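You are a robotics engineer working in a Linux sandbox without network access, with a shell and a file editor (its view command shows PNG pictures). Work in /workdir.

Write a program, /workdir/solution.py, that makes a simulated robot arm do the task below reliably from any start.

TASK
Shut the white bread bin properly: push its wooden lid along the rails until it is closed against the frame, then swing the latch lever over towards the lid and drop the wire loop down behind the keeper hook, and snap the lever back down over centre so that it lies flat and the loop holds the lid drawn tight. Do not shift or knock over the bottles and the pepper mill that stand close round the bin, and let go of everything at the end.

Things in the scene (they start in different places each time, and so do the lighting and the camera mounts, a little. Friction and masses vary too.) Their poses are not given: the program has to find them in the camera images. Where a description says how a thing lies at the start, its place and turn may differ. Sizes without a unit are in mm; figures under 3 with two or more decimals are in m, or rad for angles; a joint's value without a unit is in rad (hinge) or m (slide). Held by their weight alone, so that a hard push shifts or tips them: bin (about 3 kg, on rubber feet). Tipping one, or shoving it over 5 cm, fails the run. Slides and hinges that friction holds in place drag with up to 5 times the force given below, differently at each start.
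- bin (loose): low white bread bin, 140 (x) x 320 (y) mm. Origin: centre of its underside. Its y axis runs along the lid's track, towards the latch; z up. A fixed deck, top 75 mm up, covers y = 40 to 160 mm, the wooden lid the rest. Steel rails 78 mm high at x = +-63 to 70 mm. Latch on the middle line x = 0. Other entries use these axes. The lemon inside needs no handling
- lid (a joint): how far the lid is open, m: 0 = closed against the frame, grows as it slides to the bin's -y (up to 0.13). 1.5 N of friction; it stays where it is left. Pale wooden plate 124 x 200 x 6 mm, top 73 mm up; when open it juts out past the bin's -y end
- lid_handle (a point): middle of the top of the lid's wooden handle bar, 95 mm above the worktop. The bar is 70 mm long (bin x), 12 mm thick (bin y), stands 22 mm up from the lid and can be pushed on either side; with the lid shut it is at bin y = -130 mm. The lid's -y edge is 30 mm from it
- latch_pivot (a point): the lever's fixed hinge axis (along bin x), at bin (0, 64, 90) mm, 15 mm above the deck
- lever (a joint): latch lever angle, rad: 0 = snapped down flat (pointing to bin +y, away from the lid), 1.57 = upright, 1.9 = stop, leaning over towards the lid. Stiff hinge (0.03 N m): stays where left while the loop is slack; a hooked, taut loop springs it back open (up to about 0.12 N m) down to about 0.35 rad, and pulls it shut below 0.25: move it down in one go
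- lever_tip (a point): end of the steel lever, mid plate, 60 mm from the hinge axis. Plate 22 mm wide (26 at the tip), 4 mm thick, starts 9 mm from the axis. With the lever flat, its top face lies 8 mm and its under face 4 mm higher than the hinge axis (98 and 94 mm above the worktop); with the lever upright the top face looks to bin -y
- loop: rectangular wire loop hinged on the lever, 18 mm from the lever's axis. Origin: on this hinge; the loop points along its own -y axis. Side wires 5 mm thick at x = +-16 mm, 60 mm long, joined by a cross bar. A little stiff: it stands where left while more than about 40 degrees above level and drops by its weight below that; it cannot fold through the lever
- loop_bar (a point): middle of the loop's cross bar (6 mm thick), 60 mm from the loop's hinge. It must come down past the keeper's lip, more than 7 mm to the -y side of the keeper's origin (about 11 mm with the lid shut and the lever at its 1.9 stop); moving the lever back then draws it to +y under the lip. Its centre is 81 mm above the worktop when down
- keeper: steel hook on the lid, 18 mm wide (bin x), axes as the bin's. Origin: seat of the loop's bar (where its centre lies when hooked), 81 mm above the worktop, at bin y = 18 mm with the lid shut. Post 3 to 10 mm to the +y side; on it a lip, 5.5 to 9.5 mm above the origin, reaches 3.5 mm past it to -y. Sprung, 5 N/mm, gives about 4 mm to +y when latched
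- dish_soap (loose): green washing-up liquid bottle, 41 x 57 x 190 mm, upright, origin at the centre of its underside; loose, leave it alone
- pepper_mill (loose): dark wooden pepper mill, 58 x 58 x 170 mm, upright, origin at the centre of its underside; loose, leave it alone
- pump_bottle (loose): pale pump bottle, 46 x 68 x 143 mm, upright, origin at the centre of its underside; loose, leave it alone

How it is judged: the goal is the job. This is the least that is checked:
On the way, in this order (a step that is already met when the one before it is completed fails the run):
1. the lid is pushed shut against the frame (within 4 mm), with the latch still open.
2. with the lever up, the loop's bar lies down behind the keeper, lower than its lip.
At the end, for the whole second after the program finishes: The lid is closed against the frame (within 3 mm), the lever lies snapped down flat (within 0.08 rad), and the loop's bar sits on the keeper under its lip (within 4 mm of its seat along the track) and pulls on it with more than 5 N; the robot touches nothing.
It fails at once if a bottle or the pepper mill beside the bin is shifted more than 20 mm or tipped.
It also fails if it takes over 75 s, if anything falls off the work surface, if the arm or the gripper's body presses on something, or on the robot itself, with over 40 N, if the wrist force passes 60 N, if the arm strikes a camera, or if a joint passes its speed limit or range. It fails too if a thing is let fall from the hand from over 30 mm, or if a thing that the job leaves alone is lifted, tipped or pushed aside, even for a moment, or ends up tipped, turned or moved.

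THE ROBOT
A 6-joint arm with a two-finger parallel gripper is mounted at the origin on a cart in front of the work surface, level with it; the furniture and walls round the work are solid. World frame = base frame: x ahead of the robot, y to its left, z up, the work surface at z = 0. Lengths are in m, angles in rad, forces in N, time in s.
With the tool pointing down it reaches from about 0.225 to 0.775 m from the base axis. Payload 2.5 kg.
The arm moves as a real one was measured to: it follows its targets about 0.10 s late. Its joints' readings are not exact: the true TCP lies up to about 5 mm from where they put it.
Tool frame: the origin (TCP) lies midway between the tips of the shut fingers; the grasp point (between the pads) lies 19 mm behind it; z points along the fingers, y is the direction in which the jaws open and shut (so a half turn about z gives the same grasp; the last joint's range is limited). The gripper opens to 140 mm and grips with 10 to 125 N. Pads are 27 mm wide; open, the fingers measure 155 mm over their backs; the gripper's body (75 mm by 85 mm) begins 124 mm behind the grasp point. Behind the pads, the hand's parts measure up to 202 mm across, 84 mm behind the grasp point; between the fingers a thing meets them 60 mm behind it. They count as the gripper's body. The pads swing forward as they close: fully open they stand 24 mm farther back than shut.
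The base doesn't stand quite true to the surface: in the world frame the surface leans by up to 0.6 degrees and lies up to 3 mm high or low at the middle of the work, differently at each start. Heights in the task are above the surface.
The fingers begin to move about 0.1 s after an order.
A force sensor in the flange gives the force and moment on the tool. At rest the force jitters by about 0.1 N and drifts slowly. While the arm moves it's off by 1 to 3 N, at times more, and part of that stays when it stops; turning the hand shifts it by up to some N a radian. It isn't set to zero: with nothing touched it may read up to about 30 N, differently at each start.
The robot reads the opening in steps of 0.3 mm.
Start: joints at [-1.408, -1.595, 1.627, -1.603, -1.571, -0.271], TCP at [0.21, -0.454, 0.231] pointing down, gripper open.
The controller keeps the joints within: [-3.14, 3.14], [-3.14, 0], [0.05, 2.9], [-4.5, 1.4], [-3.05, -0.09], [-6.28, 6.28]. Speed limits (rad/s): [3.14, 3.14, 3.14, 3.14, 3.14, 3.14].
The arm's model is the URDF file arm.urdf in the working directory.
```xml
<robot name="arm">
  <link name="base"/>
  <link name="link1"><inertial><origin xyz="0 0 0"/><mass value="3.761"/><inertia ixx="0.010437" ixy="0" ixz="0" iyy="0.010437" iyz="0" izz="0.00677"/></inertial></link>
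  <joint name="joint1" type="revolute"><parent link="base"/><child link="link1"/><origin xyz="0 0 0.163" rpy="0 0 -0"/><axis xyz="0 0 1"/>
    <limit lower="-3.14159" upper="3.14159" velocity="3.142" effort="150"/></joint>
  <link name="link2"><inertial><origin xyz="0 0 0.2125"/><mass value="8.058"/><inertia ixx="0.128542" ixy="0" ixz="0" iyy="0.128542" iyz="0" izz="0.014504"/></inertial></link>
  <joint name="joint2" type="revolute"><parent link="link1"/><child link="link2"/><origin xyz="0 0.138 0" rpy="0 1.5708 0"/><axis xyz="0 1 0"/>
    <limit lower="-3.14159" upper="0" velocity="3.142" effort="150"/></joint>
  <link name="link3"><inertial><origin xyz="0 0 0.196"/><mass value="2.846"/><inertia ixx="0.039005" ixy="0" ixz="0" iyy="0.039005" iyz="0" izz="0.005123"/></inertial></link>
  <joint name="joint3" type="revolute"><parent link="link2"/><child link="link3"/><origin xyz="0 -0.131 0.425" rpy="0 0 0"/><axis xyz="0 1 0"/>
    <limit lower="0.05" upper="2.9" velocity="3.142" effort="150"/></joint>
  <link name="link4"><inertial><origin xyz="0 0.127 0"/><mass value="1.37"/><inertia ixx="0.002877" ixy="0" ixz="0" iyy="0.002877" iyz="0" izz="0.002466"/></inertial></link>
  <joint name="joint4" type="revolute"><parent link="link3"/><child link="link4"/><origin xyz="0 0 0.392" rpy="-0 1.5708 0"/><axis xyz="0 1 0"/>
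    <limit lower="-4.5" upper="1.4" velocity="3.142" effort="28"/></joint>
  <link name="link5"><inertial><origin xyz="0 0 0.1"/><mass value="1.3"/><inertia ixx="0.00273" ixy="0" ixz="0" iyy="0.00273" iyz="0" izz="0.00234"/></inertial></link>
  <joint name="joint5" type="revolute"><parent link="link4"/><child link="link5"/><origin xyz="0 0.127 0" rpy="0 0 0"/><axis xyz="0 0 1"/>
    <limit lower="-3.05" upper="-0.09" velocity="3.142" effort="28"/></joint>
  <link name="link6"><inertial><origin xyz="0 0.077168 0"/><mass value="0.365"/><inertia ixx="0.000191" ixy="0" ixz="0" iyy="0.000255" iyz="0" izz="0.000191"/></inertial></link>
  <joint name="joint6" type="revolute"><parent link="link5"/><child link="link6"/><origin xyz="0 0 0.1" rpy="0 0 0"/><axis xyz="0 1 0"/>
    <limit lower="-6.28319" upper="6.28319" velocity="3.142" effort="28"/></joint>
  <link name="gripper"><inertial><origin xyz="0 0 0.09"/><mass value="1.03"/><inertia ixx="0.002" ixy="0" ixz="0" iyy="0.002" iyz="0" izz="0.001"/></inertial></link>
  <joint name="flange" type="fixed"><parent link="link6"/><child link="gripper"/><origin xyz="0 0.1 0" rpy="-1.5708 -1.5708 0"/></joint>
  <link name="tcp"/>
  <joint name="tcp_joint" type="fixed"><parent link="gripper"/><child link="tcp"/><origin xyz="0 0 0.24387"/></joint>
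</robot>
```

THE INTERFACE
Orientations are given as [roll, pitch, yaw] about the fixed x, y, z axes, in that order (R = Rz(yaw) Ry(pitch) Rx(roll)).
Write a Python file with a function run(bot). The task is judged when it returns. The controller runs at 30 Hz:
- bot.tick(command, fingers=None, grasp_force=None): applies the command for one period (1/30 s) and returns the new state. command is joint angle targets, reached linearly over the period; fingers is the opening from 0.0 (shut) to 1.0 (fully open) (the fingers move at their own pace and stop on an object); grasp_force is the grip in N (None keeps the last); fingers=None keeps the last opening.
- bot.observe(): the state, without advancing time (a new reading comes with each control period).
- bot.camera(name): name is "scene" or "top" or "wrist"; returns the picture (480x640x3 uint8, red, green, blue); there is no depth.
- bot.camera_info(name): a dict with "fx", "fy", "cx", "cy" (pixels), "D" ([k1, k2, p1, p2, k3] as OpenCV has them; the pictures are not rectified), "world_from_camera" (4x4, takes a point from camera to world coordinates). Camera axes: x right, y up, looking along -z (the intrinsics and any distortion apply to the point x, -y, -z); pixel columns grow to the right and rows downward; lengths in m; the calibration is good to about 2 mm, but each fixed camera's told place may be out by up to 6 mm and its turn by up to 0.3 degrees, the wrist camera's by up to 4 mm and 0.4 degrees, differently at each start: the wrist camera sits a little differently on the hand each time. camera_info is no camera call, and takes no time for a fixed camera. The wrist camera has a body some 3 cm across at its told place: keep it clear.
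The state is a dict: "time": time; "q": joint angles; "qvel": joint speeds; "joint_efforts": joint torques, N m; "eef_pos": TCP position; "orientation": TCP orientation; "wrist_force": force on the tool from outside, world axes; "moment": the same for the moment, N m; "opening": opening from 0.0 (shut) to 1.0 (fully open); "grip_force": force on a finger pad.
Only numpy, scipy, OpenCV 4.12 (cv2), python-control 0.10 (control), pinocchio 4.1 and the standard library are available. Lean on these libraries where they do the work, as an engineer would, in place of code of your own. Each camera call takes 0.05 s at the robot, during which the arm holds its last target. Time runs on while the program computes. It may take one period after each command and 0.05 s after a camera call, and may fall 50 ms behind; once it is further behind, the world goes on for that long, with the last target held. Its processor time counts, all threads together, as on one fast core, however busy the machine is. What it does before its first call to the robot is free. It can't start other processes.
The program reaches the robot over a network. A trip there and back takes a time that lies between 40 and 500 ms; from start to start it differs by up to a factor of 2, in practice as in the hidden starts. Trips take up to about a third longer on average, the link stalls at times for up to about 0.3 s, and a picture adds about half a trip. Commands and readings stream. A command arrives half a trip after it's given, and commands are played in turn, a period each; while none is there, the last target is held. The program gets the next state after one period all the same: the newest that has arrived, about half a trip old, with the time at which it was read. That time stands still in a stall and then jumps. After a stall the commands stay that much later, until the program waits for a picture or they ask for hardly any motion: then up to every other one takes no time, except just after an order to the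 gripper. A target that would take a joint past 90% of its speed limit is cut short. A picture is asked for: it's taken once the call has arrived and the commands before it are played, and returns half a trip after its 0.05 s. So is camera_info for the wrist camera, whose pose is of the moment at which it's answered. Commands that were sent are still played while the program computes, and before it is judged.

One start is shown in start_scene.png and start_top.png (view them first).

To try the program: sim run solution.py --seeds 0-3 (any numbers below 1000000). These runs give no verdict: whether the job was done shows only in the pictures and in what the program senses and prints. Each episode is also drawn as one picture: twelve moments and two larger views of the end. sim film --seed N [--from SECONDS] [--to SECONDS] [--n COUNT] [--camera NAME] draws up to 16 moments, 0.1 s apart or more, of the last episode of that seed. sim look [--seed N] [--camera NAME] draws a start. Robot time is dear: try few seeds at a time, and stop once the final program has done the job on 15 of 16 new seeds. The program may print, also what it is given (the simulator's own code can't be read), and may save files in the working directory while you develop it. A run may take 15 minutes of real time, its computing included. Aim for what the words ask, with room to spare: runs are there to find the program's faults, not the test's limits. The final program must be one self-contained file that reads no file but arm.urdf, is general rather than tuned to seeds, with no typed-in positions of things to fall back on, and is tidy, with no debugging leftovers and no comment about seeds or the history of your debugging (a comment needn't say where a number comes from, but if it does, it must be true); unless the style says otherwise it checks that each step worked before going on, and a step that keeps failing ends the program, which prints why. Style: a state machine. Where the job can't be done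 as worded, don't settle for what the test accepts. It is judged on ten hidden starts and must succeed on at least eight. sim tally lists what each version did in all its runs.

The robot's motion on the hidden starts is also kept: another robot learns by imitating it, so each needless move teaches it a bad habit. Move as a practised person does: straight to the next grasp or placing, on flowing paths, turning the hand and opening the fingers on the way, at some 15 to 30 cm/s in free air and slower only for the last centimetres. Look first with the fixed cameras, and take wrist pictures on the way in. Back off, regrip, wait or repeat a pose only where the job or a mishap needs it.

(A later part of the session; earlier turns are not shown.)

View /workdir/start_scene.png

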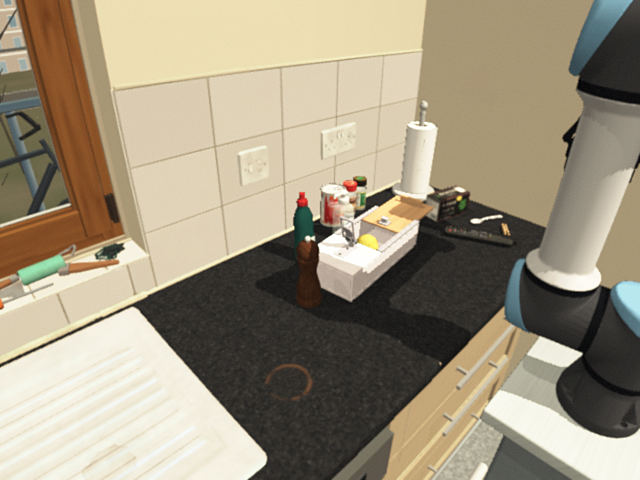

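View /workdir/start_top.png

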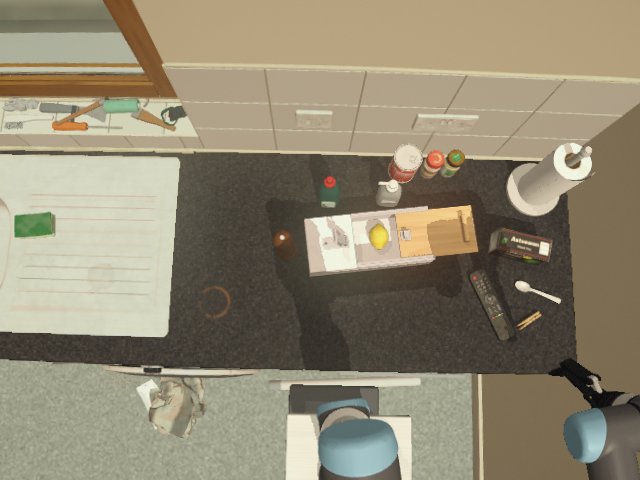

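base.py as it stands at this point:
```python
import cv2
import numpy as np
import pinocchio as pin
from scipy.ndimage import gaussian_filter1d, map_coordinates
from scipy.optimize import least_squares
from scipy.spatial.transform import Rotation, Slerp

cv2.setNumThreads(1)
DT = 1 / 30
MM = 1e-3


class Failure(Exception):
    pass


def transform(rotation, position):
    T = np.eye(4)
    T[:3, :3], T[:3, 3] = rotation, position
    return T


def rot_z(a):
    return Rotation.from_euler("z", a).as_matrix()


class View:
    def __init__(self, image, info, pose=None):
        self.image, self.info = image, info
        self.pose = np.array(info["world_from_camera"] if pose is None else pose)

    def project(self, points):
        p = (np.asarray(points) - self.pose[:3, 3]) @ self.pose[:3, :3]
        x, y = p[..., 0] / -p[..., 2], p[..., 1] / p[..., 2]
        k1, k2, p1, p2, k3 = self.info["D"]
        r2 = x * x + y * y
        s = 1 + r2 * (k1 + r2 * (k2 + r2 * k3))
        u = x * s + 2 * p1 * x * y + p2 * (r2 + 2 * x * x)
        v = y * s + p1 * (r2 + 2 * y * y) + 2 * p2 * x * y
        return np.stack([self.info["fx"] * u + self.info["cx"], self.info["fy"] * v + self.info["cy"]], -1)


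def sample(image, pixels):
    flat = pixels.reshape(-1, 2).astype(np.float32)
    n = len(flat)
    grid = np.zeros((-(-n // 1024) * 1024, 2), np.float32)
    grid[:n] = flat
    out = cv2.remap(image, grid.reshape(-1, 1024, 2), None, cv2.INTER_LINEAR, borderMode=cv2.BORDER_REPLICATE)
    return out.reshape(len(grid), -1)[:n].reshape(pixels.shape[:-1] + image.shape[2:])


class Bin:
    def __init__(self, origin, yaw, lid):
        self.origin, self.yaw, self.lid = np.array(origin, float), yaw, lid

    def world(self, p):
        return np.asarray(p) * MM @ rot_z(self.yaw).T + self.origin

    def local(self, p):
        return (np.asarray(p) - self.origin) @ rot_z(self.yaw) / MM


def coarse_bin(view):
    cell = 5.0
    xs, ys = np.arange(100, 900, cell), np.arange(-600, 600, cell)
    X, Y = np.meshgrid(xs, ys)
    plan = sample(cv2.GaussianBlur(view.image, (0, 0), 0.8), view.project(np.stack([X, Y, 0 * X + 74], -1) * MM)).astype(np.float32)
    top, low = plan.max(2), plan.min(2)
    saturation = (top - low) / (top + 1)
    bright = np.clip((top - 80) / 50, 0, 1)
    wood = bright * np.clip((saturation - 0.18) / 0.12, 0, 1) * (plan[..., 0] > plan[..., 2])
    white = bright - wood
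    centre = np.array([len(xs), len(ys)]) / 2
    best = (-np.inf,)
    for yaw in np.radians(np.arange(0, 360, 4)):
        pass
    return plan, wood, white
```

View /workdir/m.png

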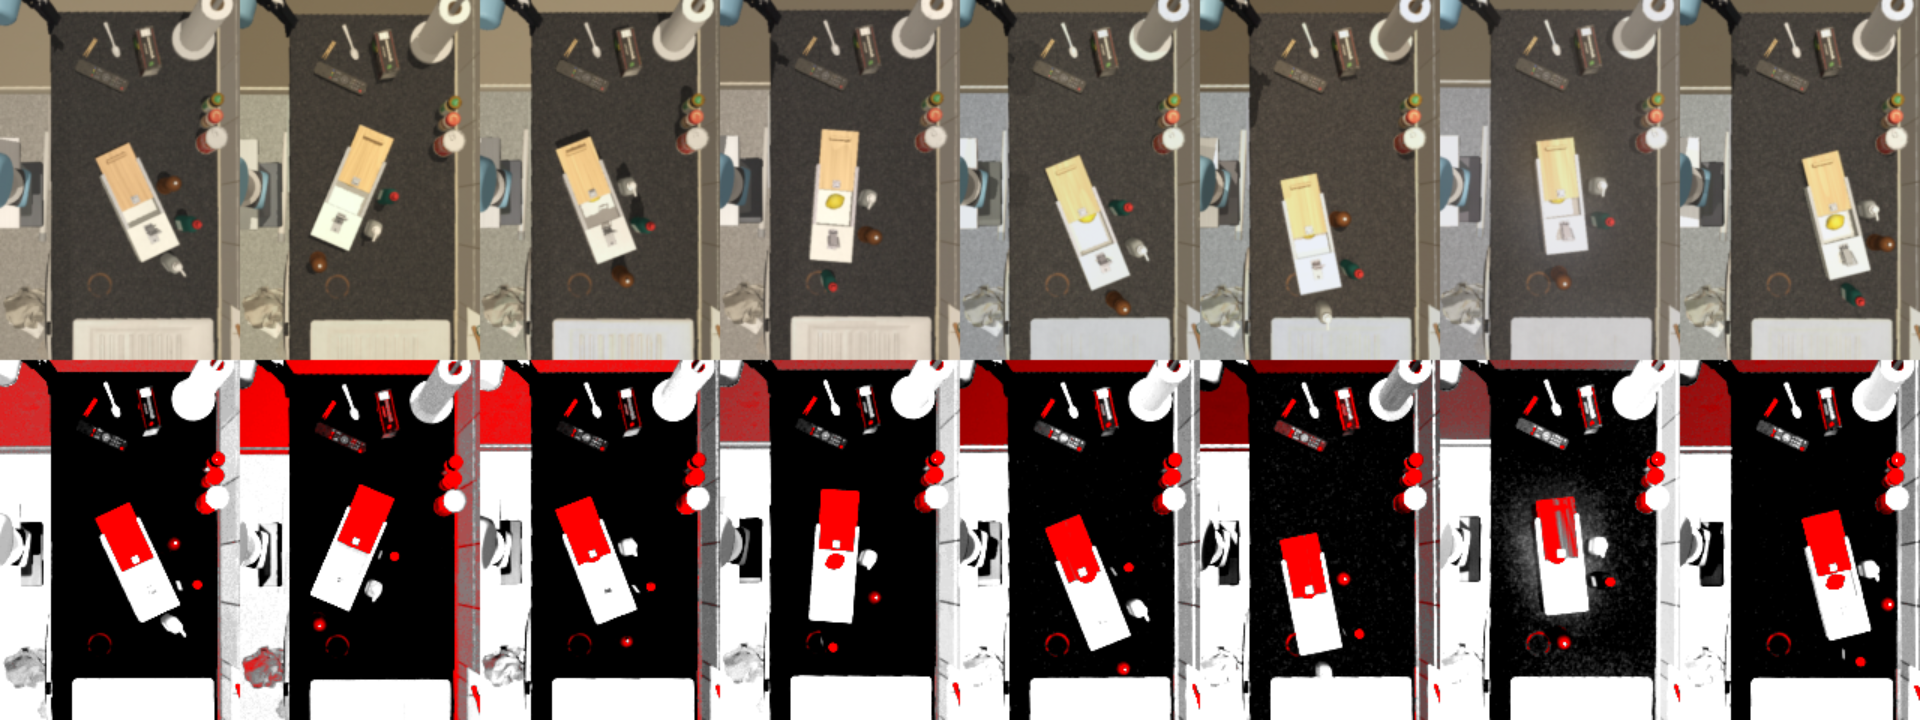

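```bash
cd /workdir; python3 - <<'E'
s=open('base.py').read()
s=s[:s.index('def coarse_bin')]+'''
def search_bin(view):
    """Best match of the bin's plan (bright body, yellow lid, dark surround) in the overhead picture."""
    cell, half = 8.0, 90
    axis = np.arange(-half, half + 1) * cell
    X, Y = np.meshgrid(axis, axis)
    middle = np.array([500.0, 0.0, 0.0])
    grid = np.stack([X, Y, np.full_like(X, 74.0)], -1) + middle
    rgb = sample(cv2.GaussianBlur(view.image, (0, 0), 1.2), view.project(grid * MM)).astype(np.float32)
    plan = np.dstack([rgb[..., :2].mean(2), 2 * (rgb[..., 0] - rgb[..., 2])])
    x, y = np.meshgrid(np.arange(-12, 13) * cell, np.arange(-40, 24) * cell)
    templates = {}
    for lid in (20.0, 55.0, 85.0, 115.0):
        template = np.full(x.shape + (2,), (60, 10), np.float32)
        template[(abs(x) < 70) & (abs(y) < 160)] = (220, 10)
        template[(abs(x) < 62) & (abs(y + 60 + lid) < 100)] = (210, 190)
        templates[lid] = template
    best = (-1.0, None)
    for yaw in np.radians(np.arange(-90, 91, 5)):
        turn = cv2.getRotationMatrix2D((half, half), np.degrees(yaw), 1)
        turned = cv2.warpAffine(plan, turn, plan.shape[:2])[30:-30, 40:-40]
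        for lid, template in templates.items():
            _, score, _, (col, row) = cv2.minMaxLoc(cv2.matchTemplate(turned, template, cv2.TM_CCOEFF_NORMED))
            if score > best[0]:
                offset = [axis[40 + col] - x[0, 0], axis[30 + row] - y[0, 0], 0]
                best = (score, Bin((middle + rot_z(yaw) @ offset) * MM, yaw, lid))
    return best


# Edges of the bin: start, end, outward direction, moves with the lid, kind.
def bin_edges():
    edges = [((-66, 160, 75), (66, 160, 75), (0, 1, 0), 0, 0),
             ((-58, -160, 73), (58, -160, 73), (0, -1, 0), 1, 0)]
    for s in (-1, 1):
        edges += [((70 * s, 46, 75), (70 * s, 156, 75), (s, 0, 0), 0, 0),
                  ((70 * s, -155, 78), (70 * s, 35, 78), (s, 0, 0), 0, 0),
                  ((62 * s, -156, 73), (62 * s, -115, 73), (s, 0, 0), 1, 0),
                  ((20 * s, 40, 73), (56 * s, 40, 73), (0, 1, 0), 1, 1)]
    rows = []
    for a, b, out, slides, kind in edges:
        for t in np.linspace(0, 1, int(np.linalg.norm(np.subtract(a, b)) / 4)):
            rows.append([*(np.add(a, t * np.subtract(b, a))), *out, slides, kind])
    rows = np.array(rows)
    return rows[:, :3], rows[:, 3:6], rows[:, 6], rows[:, 7].astype(int)


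def fit_bin(view, guess, reaches, sigma, dbg=None):
    points, outward, slides, kind = bin_edges()
    rgb = cv2.GaussianBlur(view.image.astype(np.float32), (0, 0), 0.7)
    channels = np.dstack([rgb[..., :2].mean(2), rgb[..., 0] - rgb[..., 2]])
    x0 = np.r_[guess.origin / MM, np.degrees(guess.yaw), guess.lid]

    def unpack(x):
        return Bin(x[:3] * MM, np.radians(x[3]), x[4])

    def pixels(x, shift=0.0):
        return view.project(unpack(x).world(points + shift - np.outer(slides, [0, x[4], 0])))

    x = x0
    for reach in reaches:
        at = pixels(x)
        along = pixels(x, np.cross(outward, [0, 0, 1])) - at
        normal = along[:, ::-1] * [1, -1] / np.linalg.norm(along, axis=1, keepdims=True)
        per_mm = np.sum((pixels(x, outward) - at) * normal, 1)
        normal *= np.sign(per_mm)[:, None]
        span = max(2.5, reach * np.median(abs(per_mm)))
        steps = np.arange(-span, span + 0.01, 0.25)
        profile = sample(channels, at[:, None] + steps[None, :, None] * normal[:, None])[np.arange(len(at)), :, kind]
        drop = -gaussian_filter1d(profile, 2, axis=1, order=1, mode="nearest") * 4
        peak = drop.argmax(1)
        inside = np.all((at > 4) & (at < np.array(view.image.shape[1::-1]) - 5), 1)
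        good = inside & (drop.max(1) > 8) & (peak > 0) & (peak < len(steps) - 1)
        found = at + steps[peak, None] * normal

        def residual(x):
            miss = np.sum((pixels(x) - found) * normal, 1)[good]
            return np.r_[miss, (x - x0) / sigma]

        x = least_squares(residual, x, loss="cauchy", f_scale=max(0.6, span / 8), max_nfev=12).x
    miss = residual(x)[:-5]
    if dbg is not None: dbg.update(at=pixels(x),found=found,good=good,miss=miss)
    return unpack(x), np.sum(abs(miss) < 1.2) / max(1, inside.sum())


class Kinematics:
    def __init__(self):
        self.model = pin.buildModelFromUrdf("arm.urdf")
        self.data = self.model.createData()
        self.tcp = self.model.getFrameId("tcp")

    def forward(self, q):
        pin.framesForwardKinematics(self.model, self.data, np.asarray(q, float))
        return self.data.oMf[self.tcp].homogeneous.copy()

    def inverse(self, T, q):
        for _ in range(20):
            now = self.forward(q)
            error = np.r_[T[:3, 3] - now[:3, 3], pin.log3(T[:3, :3] @ now[:3, :3].T)]
            if np.linalg.norm(error) < 1e-6:
                return q
            J = pin.computeFrameJacobian(self.model, self.data, q, self.tcp, pin.LOCAL_WORLD_ALIGNED)
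            q = q + np.linalg.solve(J, error)
        raise Failure("a pose on the path is out of reach")
'''
open('base.py','w').write(s)
E
cat > t1.py <<'E'
from base import *
import pickle,time
r=[]
for k in range(8):
    o=pickle.load(open(f'd/p0_{k}.pkl','rb'))
    v=View(*o['top']);t=time.process_time()
    sc,b=search_bin(v);t1=time.process_time();d={}
    b2,q=fit_bin(v,b,(25,12,6),np.array([30,30,1,10,50]),d)
    print(sc,b.origin,b.yaw,b.lid,'|',b2.origin.round(4),round(b2.yaw,3),round(b2.lid,1),q,t1-t,time.process_time()-t1)
    im=cv2.resize(v.image[...,::-1],None,fx=2,fy=2,interpolation=cv2.INTER_CUBIC)
    for p in d['at']: cv2.circle(im,tuple(int(a) for a in p*2+1),0,(0,0,255),-1)
    r.append(im[360:700,380:860])
cv2.imwrite('m.png',np.vstack([np.hstack(r[:4]),np.hstack(r[4:])]))
E
python3 t1.py
```

View /workdir/m.png

```text
0.9282665848731995 [0.56183417 0.09474458 0.        ] -0.4363323129985824 55.0 | [0.5647 0.0976 0.0031] -0.44 59.5 1.0 0.20708247000000002 0.03244990999999997
0.9446690678596497 [0.45507056 0.05849227 0.        ] 0.4363323129985824 85.0 | [0.4585 0.0599 0.0031] 0.403 82.8 1.0 0.20139533100000007 0.03159839800000008
0.9382463097572327 [0.49524623 0.1038913  0.        ] -0.3490658503988659 85.0 | [0.4948 0.1033 0.0087] -0.369 84.4 0.9838709677419355 0.20246686200000008 0.027729031999999876
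0.8753337860107422 [0.47429944 0.11017931 0.        ] 0.08726646259971647 115.0 | [0.4774 0.1083 0.0049] 0.075 116.6 0.9838709677419355 0.20465686599999988 0.02973627500000009
0.9033428430557251 [0.53833386 0.19888317 0.        ] -0.3490658503988659 115.0 | [5.408e-01 1.925e-01 3.000e-04] -0.381 115.4 0.9758064516129032 0.20642661800000028 0.025140178000000013
0.9024302959442139 [0.47448031 0.22383196 0.        ] -0.17453292519943295 85.0 | [0.4692 0.2097 0.0066] -0.196 66.6 0.9556451612903226 0.19653589300000007 0.02715473200000007
0.8933029174804688 [0.50697246 0.07969558 0.        ] -0.08726646259971647 55.0 | [0.5037 0.0797 0.0087] -0.11 57.8 0.9798387096774194 0.18954595200000002 0.023592845999999668
0.8535497188568115 [0.62282622 0.14929742 0.        ] -0.2617993877991494 85.0 | [0.625  0.1592 0.005 ] -0.246 93.0 1.0 0.19818900400000006 0.026375331000000113
```

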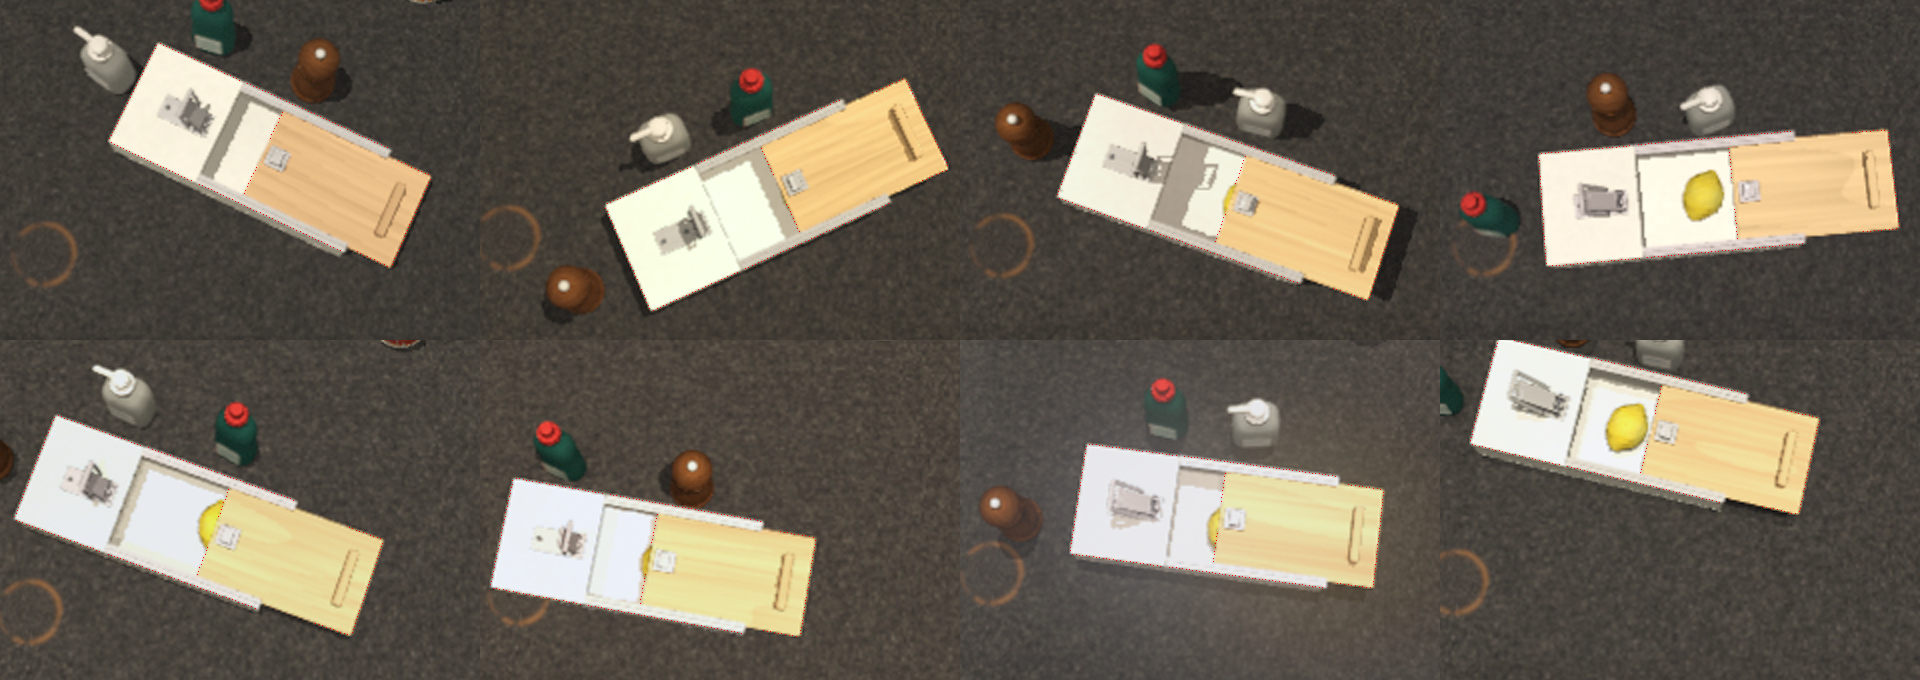

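```bash
cd /workdir; cat >> base.py <<'E'


def smooth_path(points, speeds, blend, accel=0.9, start_speed=0.0, end_speed=0.0):
    """Positions, one per period, along a polyline with rounded corners; also the share of the length covered."""
    points = np.asarray(points, float)
    knots = np.r_[0, np.cumsum(np.linalg.norm(np.diff(points, axis=0), axis=1))]
    s = np.linspace(0, knots[-1], max(8, int(knots[-1] / (0.25 * MM))))
    line = np.stack([np.interp(s, knots, c) for c in points.T], 1)
    width = min(max(blend / s[1], 0.5), (len(s) - 2) / 4)
    pad = int(4 * width + 1)
    line = gaussian_filter1d(np.pad(line, ((pad, pad), (0, 0)), "reflect", reflect_type="odd"), width, axis=0)[pad:-pad]
    step = np.diff(line, axis=0)
    ds = np.linalg.norm(step, axis=1) + 1e-9
    bend = np.linalg.norm(np.diff(step / ds[:, None], axis=0), axis=1) / ds[1:] + 1e-9
    leg = np.searchsorted(knots, s[1:-1]) - 1
    v = np.r_[start_speed, np.minimum(np.broadcast_to(speeds, len(points) - 1)[leg], np.sqrt(accel / bend)), end_speed]
    run = 2 * accel * np.r_[0, np.cumsum(ds)]
    v2 = np.minimum.accumulate(v * v - run) + run
    v = np.sqrt(np.maximum(np.minimum.accumulate((v2 + run)[::-1])[::-1] - run, 0))
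    t = np.r_[0, np.cumsum(2 * ds / (v[1:] + v[:-1]))]
    ticks = np.linspace(0, t[-1], int(np.ceil(t[-1] / DT)) + 1)[1:]
    return np.stack([np.interp(ticks, t, c) for c in line.T], 1)


class Arm:
    def __init__(self, bot, kin):
        self.bot, self.kin = bot, kin
        self.state = bot.observe()
        self.q = np.array(self.state["q"])
        self.pose = kin.forward(self.q)
        self.log = []

    def step(self, pose, fingers=None):
        self.q = self.kin.inverse(pose, self.q)
        self.pose = pose
        self.state = self.bot.tick(self.q, fingers=fingers)
        s = self.state
        self.log.append(np.r_[s["time"], pose[:3, 3], s["eef_pos"], s["wrist_force"], s["moment"], s["opening"]])

    def move(self, points, speeds, blend, rotation=None, fingers=None, **kw):
        path = smooth_path([self.pose[:3, 3], *points], speeds, blend, **kw)
        r0 = self.pose[:3, :3]
        turn = pin.log3((r0 if rotation is None else rotation) @ r0.T)
        u = np.arange(1, len(path) + 1) / len(path)
        for p, share in zip(path, u * u * (3 - 2 * u)):
            self.step(transform(pin.exp3(turn * share) @ r0, p), fingers)

    def hold(self, n):
        for _ in range(n):
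            self.step(self.pose)
E
cat > p1.py <<'E'
exec(open('/workdir/base.py').read())
import pickle,os
def run(bot):
    kin=Kinematics(); arm=Arm(bot,kin)
    v=View(bot.camera('top'),bot.camera_info('top'))
    sc,b=search_bin(v); b,_=fit_bin(v,b,(25,12,6),np.array([30,30,.05,10,50]))
    shots=[]
    def shot(n):
        arm.hold(8); im=bot.camera('wrist'); i=bot.camera_info('wrist'); shots.append((n,im,i,bot.observe(),bot.camera('scene'),bot.camera_info('scene')))
    R=rot_z(b.yaw-np.pi/2)@np.diag([1,-1,-1.])
    shot('start')
    arm.move([b.world([0,-165-b.lid,150])],.28,.01,R,fingers=0.); shot('lid')
    arm.move([b.world([0,-165-b.lid,86])],.1,.01); shot('lid2')
    arm.move([b.world([0,-170,86])],.1,.01); arm.hold(5)
    f0=np.mean([l[7:10] for l in arm.log[-3:]],0)
    for k in range(200):
        p=arm.pose.copy(); p[:3,3]+=rot_z(b.yaw)@[0,.0003,0]; arm.step(p)
        if -((arm.state['wrist_force']-f0)@rot_z(b.yaw))[1]>12: break
    arm.hold(8)
    here=b.local(arm.pose[:3,3]); print(here)
    arm.move([b.world(here+[0,-5,0]),b.world(here+[0,-5,30]),b.world([0,0,210]),b.world([0,60,210])],.2,.01); shot('a')
    arm.move([b.world([0,100,200])],.2,.01); shot('b')
    arm.move([b.world([0,140,200])],.2,.01); shot('c')
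    # side view
    Rs=rot_z(b.yaw)@Rotation.from_euler('y',-50,degrees=True).as_matrix()@rot_z(0)@np.diag([1,-1,-1.])
    arm.move([b.world([-70,70,200])],.1,.01,rot_z(b.yaw)@np.diag([1,-1,-1.]))
    arm.move([b.world([-60,60,110])],.06,.01,Rs); shot('side')
    pickle.dump(dict(shots=shots,log=np.array(arm.log),b=(b.origin,b.yaw,b.lid)),open('d/p1_%d.pkl'%len(os.listdir('d')),'wb'))
E
sim run p1.py --seeds 0; ls d
```

```text
seed 0: ran (16.92 s, 0.25 s of it while the program computed)
  peaks (forces smoothed over 0.04 s; joint_speed as a share of its limit): {'wrist_N': 19.9, 'joint_speed': 0.66}
  printed:
    [ 1.11861726e-13 -1.48100000e+02  8.60000000e+01]
seed 0 drawn, picture: /workdir/pics/film_9_0.png
1 run
p0_0.pkl
p0_1.pkl
p0_2.pkl
p0_3.pkl
p0_4.pkl
p0_5.pkl
p0_6.pkl
p0_7.pkl
p1_8.pkl
```

```bash
cd /workdir; python3 -c "
import pickle,numpy as np,cv2
o=pickle.load(open('d/p1_8.pkl','rb'))
c=[s[1][...,::-1] for s in o['shots'][1:]]
cv2.imwrite('m.png',np.vstack([np.hstack(c[:3]),np.hstack(c[3:])]))
import matplotlib.pyplot as P
from base import *
L=o['log'];b=Bin(*o['b']);f,a=P.subplots(3,figsize=(16,10))
a[0].plot(L[:,0],b.local(L[:,1:4]),':');a[0].plot(L[:,0],b.local(L[:,4:7]));a[0].set_ylim(-260,220)
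a[1].plot(L[:,0],(L[:,7:10]-L[0,7:10])@rot_z(b.yaw));a[1].grid();a[2].plot(L[:,0],L[:,13]);P.savefig('g.png')
F=(L[:,7:10]-L[0,7:10])@rot_z(b.yaw);k=F[:,1].argmin()
np.set_printoptions(precision=2,suppress=True,linewidth=150)
print(np.c_[L[:,0],b.local(L[:,1:4]),b.local(L[:,4:7]),F][k-20:k+12])
"
```

View /workdir/m.png

View /workdir/g.png

View /workdir/pics/film_9_0.png

```text
[[   7.3     0.   -153.8    86.     -0.02 -155.56   86.15    6.08   -6.5     3.53]
 [   7.33    0.   -153.5    86.     -0.02 -155.33   86.13    6.17   -6.36    3.84]
 [   7.36    0.   -153.2    86.     -0.01 -155.03   86.15    6.04   -6.61    3.81]
 [   7.4     0.   -152.9    86.     -0.01 -154.65   86.15    5.93   -6.64    4.18]
 [   7.42    0.   -152.6    86.     -0.02 -154.43   86.15    5.64   -6.59    3.62]
 [   7.46    0.   -152.3    86.     -0.01 -154.13   86.16    5.73   -6.57    4.  ]
 [   7.5     0.   -152.     86.     -0.02 -153.74   86.16    6.09   -6.57    4.14]
 [   7.53    0.   -151.7    86.     -0.03 -153.53   86.15    6.21   -6.22    3.57]
 [   7.56    0.   -151.4    86.     -0.02 -153.23   86.14    6.17   -6.21    3.9 ]
 [   7.6     0.   -151.1    86.     -0.01 -152.85   86.15    6.02   -6.29    3.8 ]
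 [   7.62    0.   -150.8    86.     -0.02 -152.63   86.14    5.8    -6.18    3.44]
 [   7.66    0.   -150.5    86.     -0.01 -152.33   86.16    5.88   -6.1     3.89]
 [   7.69    0.   -150.2    86.     -0.02 -152.03   86.14    5.95   -5.88    4.02]
 [   7.72    0.   -149.9    86.     -0.02 -151.73   86.15    5.51   -6.24    4.07]
 [   7.76    0.   -149.6    86.     -0.02 -151.61   86.15    5.34   -9.25    4.77]
 [   7.8     0.   -149.3    86.      0.   -151.52   86.16    5.09  -11.4     5.43]
 [   7.83    0.   -149.     86.      0.   -151.45   86.17    4.59  -13.57    6.21]
 [   7.87    0.   -148.7    86.      0.01 -151.37   86.18    4.49  -15.33    6.57]
 [   7.9     0.   -148.4    86.      0.02 -151.29   86.18    3.97  -16.96    6.91]
 [   7.93    0.   -148.1    86.      0.01 -151.21   86.17    4.01  -18.6     7.31]
 [   7.96    0.   -148.1    86.      0.03 -151.17   86.19    3.55  -20.37    7.8 ]
 [   8.      0.   -148.1    86.      0.09 -150.87   86.21    5.14  -18.1     6.33]
 [   8.03    0.   -148.1    86.      0.16 -150.58   86.22    6.1   -17.22    5.33]
 [   8.06    0.   -148.1    86.      0.21 -150.32   86.22    6.51  -16.76    5.05]
 [   8.09    0.   -148.1    86.      0.23 -150.21   86.22    6.2   -17.13    5.59]
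 [   8.12    0.   -148.1    86.      0.24 -150.19   86.22    6.12  -17.61    5.63]
 [   8.17    0.   -148.1    86.      0.24 -150.19   86.22    6.08  -17.71    5.73]
 [   8.2     0.   -148.1    86.      0.24 -150.2    86.22    6.34  -17.72    5.61]
 [   8.23    0.   -148.36   86.42    0.24 -150.18   86.22    6.29  -17.61    5.84]
 [   8.26    0.   -149.13   87.69    0.25 -150.19   86.21    6.45  -17.53    5.83]
 [   8.29    0.   -150.3    89.88    0.25 -150.23   86.26    6.52  -17.16    4.55]
 [   8.33   -0.   -151.53   93.12    0.13 -150.35   86.46    9.62  -14.74   -3.53]]
```

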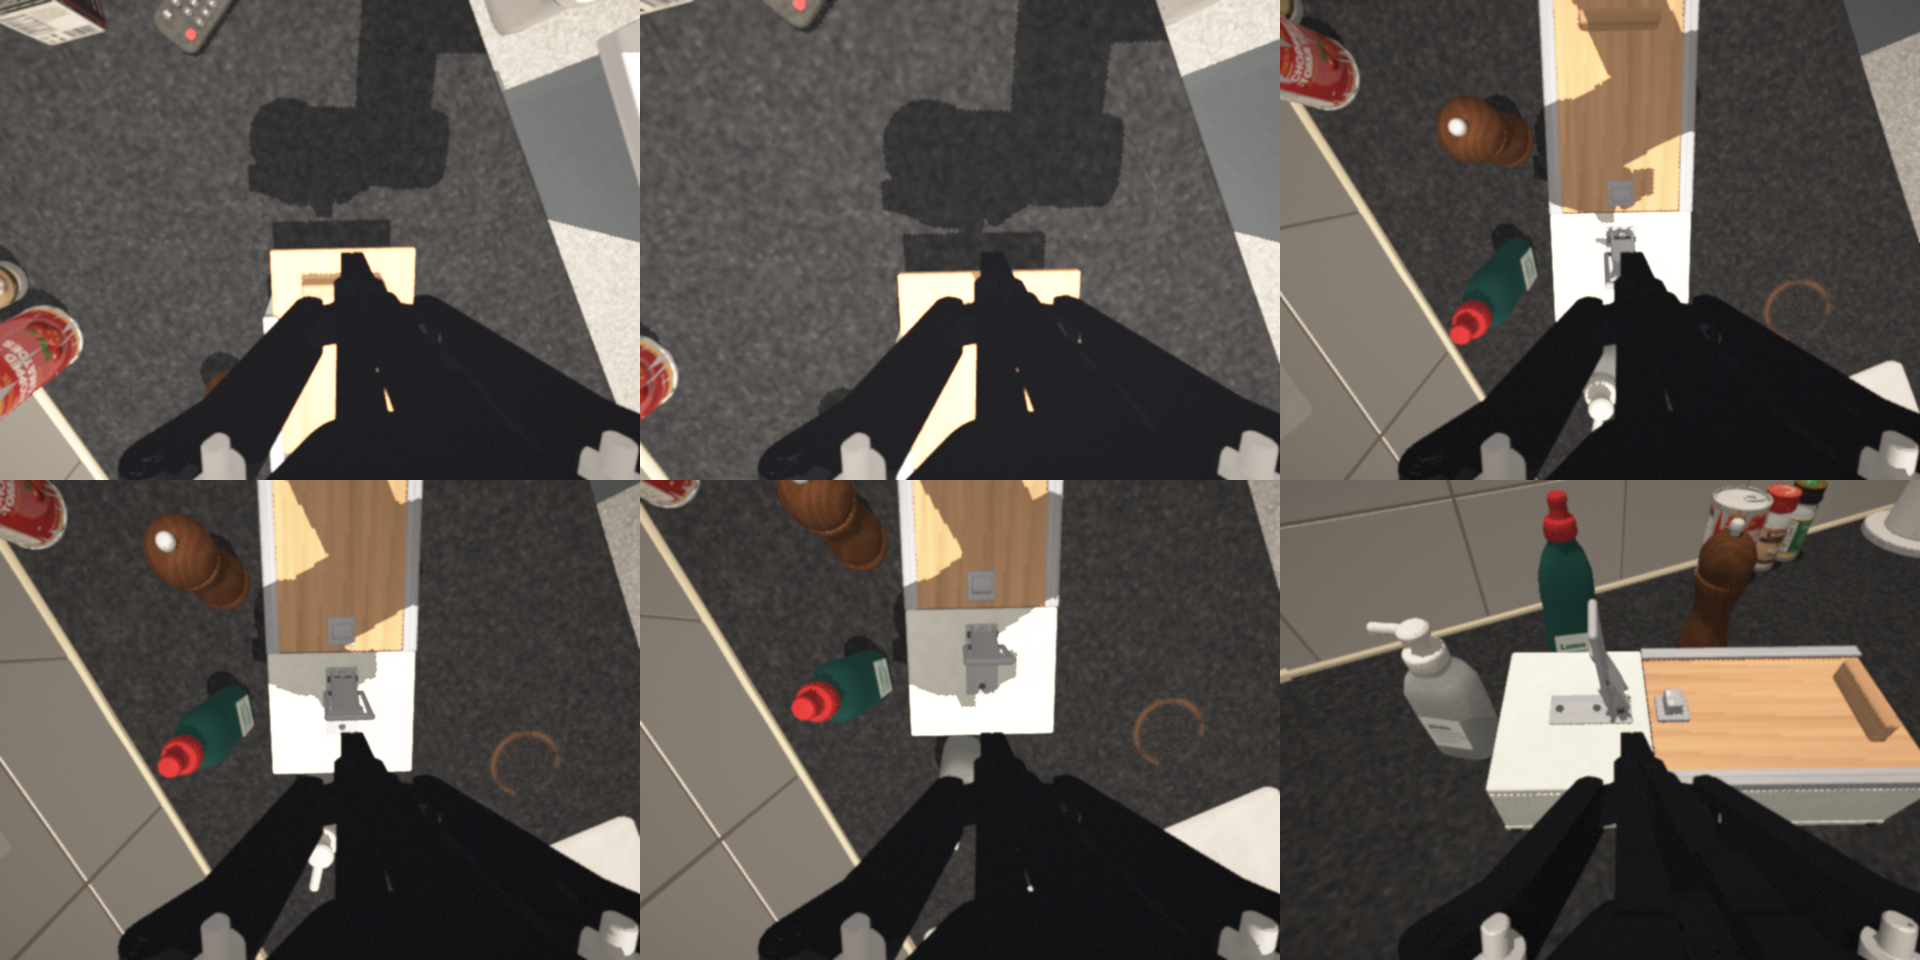

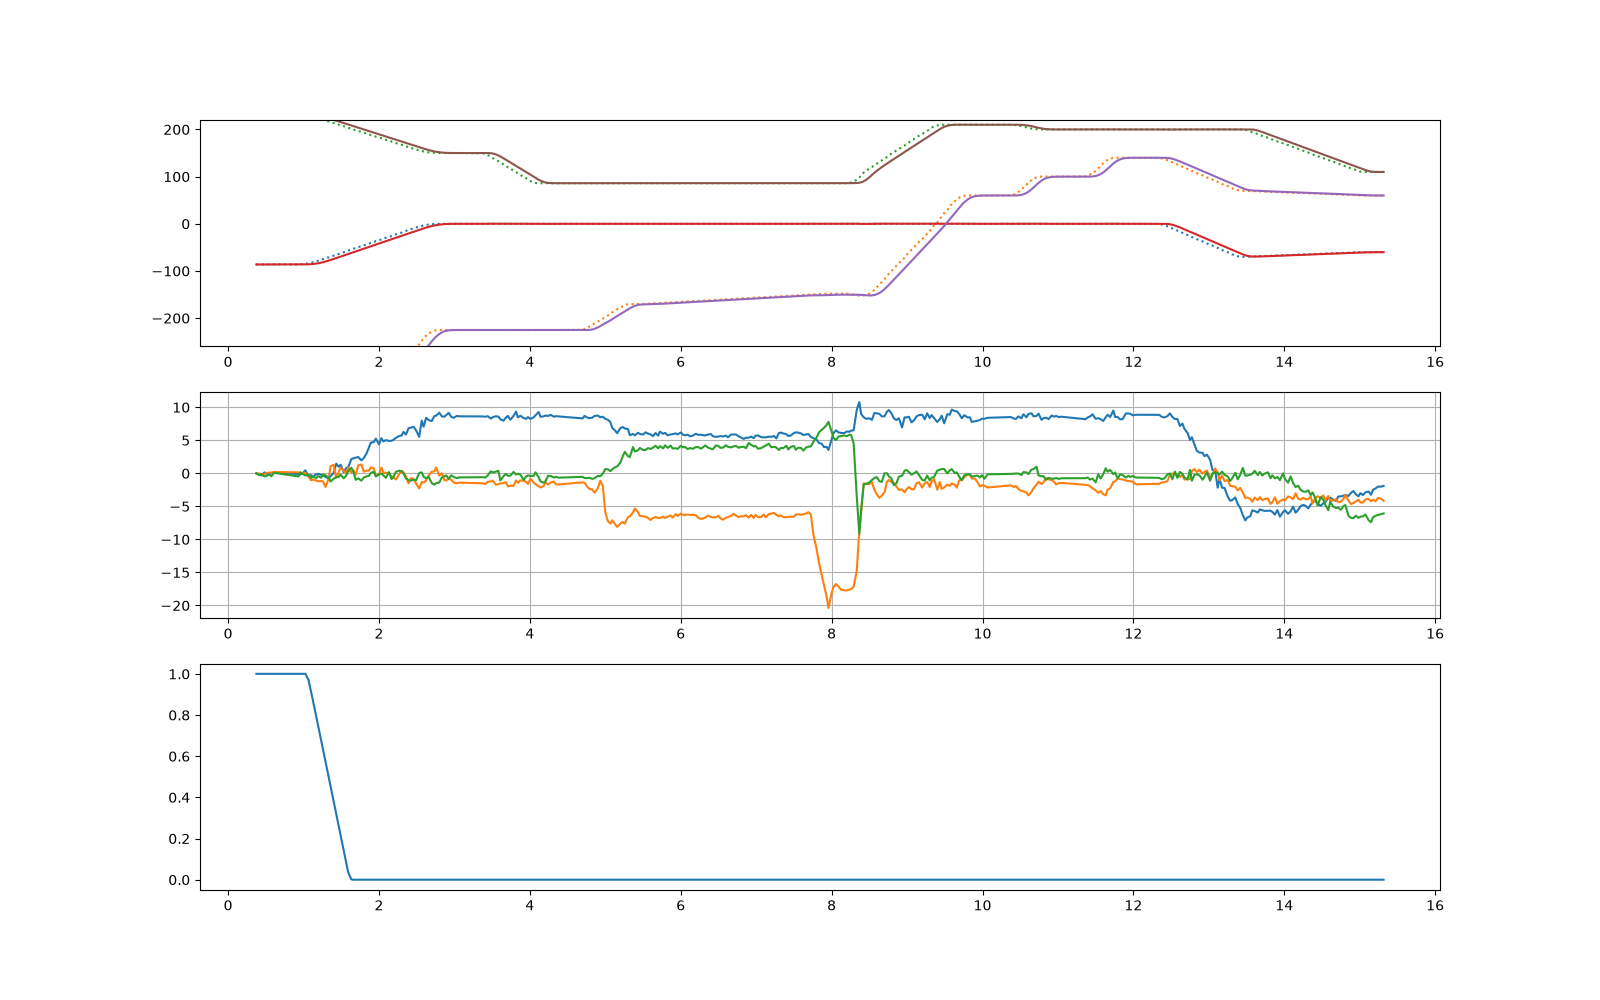

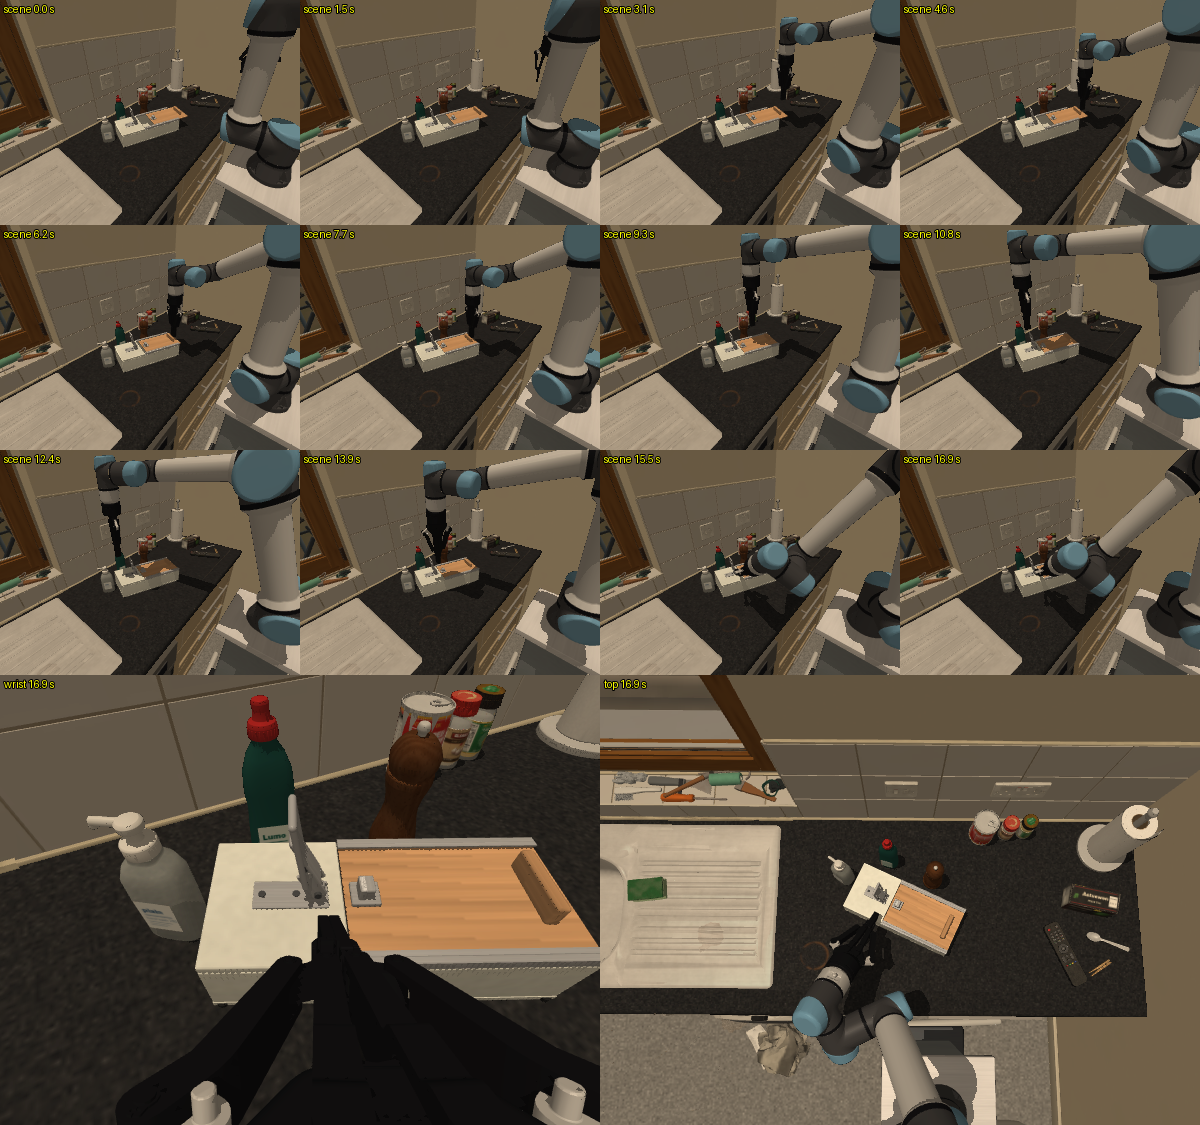

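```bash
cd /workdir; cat > t2.py <<'E'
from base import *
import pickle
np.set_printoptions(precision=2,suppress=True)
o=pickle.load(open('d/p1_8.pkl','rb'));b=Bin(*o['b']);r=[]
for n,im,info,s,sc,si in o['shots'][1:]:
    v=View(im,info);d={}
    g=Bin(b.origin,b.yaw,b.lid if n[:3]=='lid' else 0)
    f,q=fit_bin(v,g,(14,7,3),np.array([30,30,10,2,5.]),d)
    T=transform(Rotation.from_euler('xyz',s['orientation']).as_matrix(),s['eef_pos'])
    print(n,b.local(f.origin),np.degrees(f.yaw-b.yaw),f.lid,q,v.project(T[:3,:3]@[.0135,0,0]+T[:3,3]))
    c=v.project(f.world([0,60,100] if n[:3]!='lid' else [0,-200,80])).astype(int)
    K=4;I=cv2.resize(im[...,::-1],None,fx=K,fy=K,interpolation=cv2.INTER_CUBIC)
    for p in d['at']: cv2.circle(I,tuple(int(a) for a in (p+.5)*K),1,(0,0,255),-1)
    for p in v.project(f.world([[0,64,90],[0,18,81]])): cv2.circle(I,tuple(int(a) for a in (p+.5)*K),2,(0,255,0),-1)
    r.append(I[(c[1]-90)*K:(c[1]+90)*K,(c[0]-80)*K:(c[0]+80)*K])
cv2.imwrite('m.png',np.vstack([np.hstack(r[:3]),np.hstack(r[3:])]))
E
python3 t2.py
```

View /workdir/m.png

```text
lid [-4.09  1.45  7.98] 1.1306642681743277 60.05940958312382 0.4097222222222222 [349.39 244.1 ]
lid2 [-5.28  1.29  6.45] 1.320179261182557 60.042557245390064 0.4 [349.39 244.12]
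a [ 0.2  -2.02  7.7 ] 1.2600318864334865 -6.741436968173731 0.7586206896551724 [349.39 244.12]
b [0.47 5.51 7.41] 1.264923517792332 0.9762869277523212 0.9244186046511628 [349.39 244.1 ]
c [0.97 5.48 7.23] 1.2996923652397114 1.0604266974846341 0.9671052631578947 [349.4  244.11]
side [-4.31 -0.07  3.27] 1.1422220299250059 0.28006442920805724 0.7948717948717948 [349.41 244.1 ]
```

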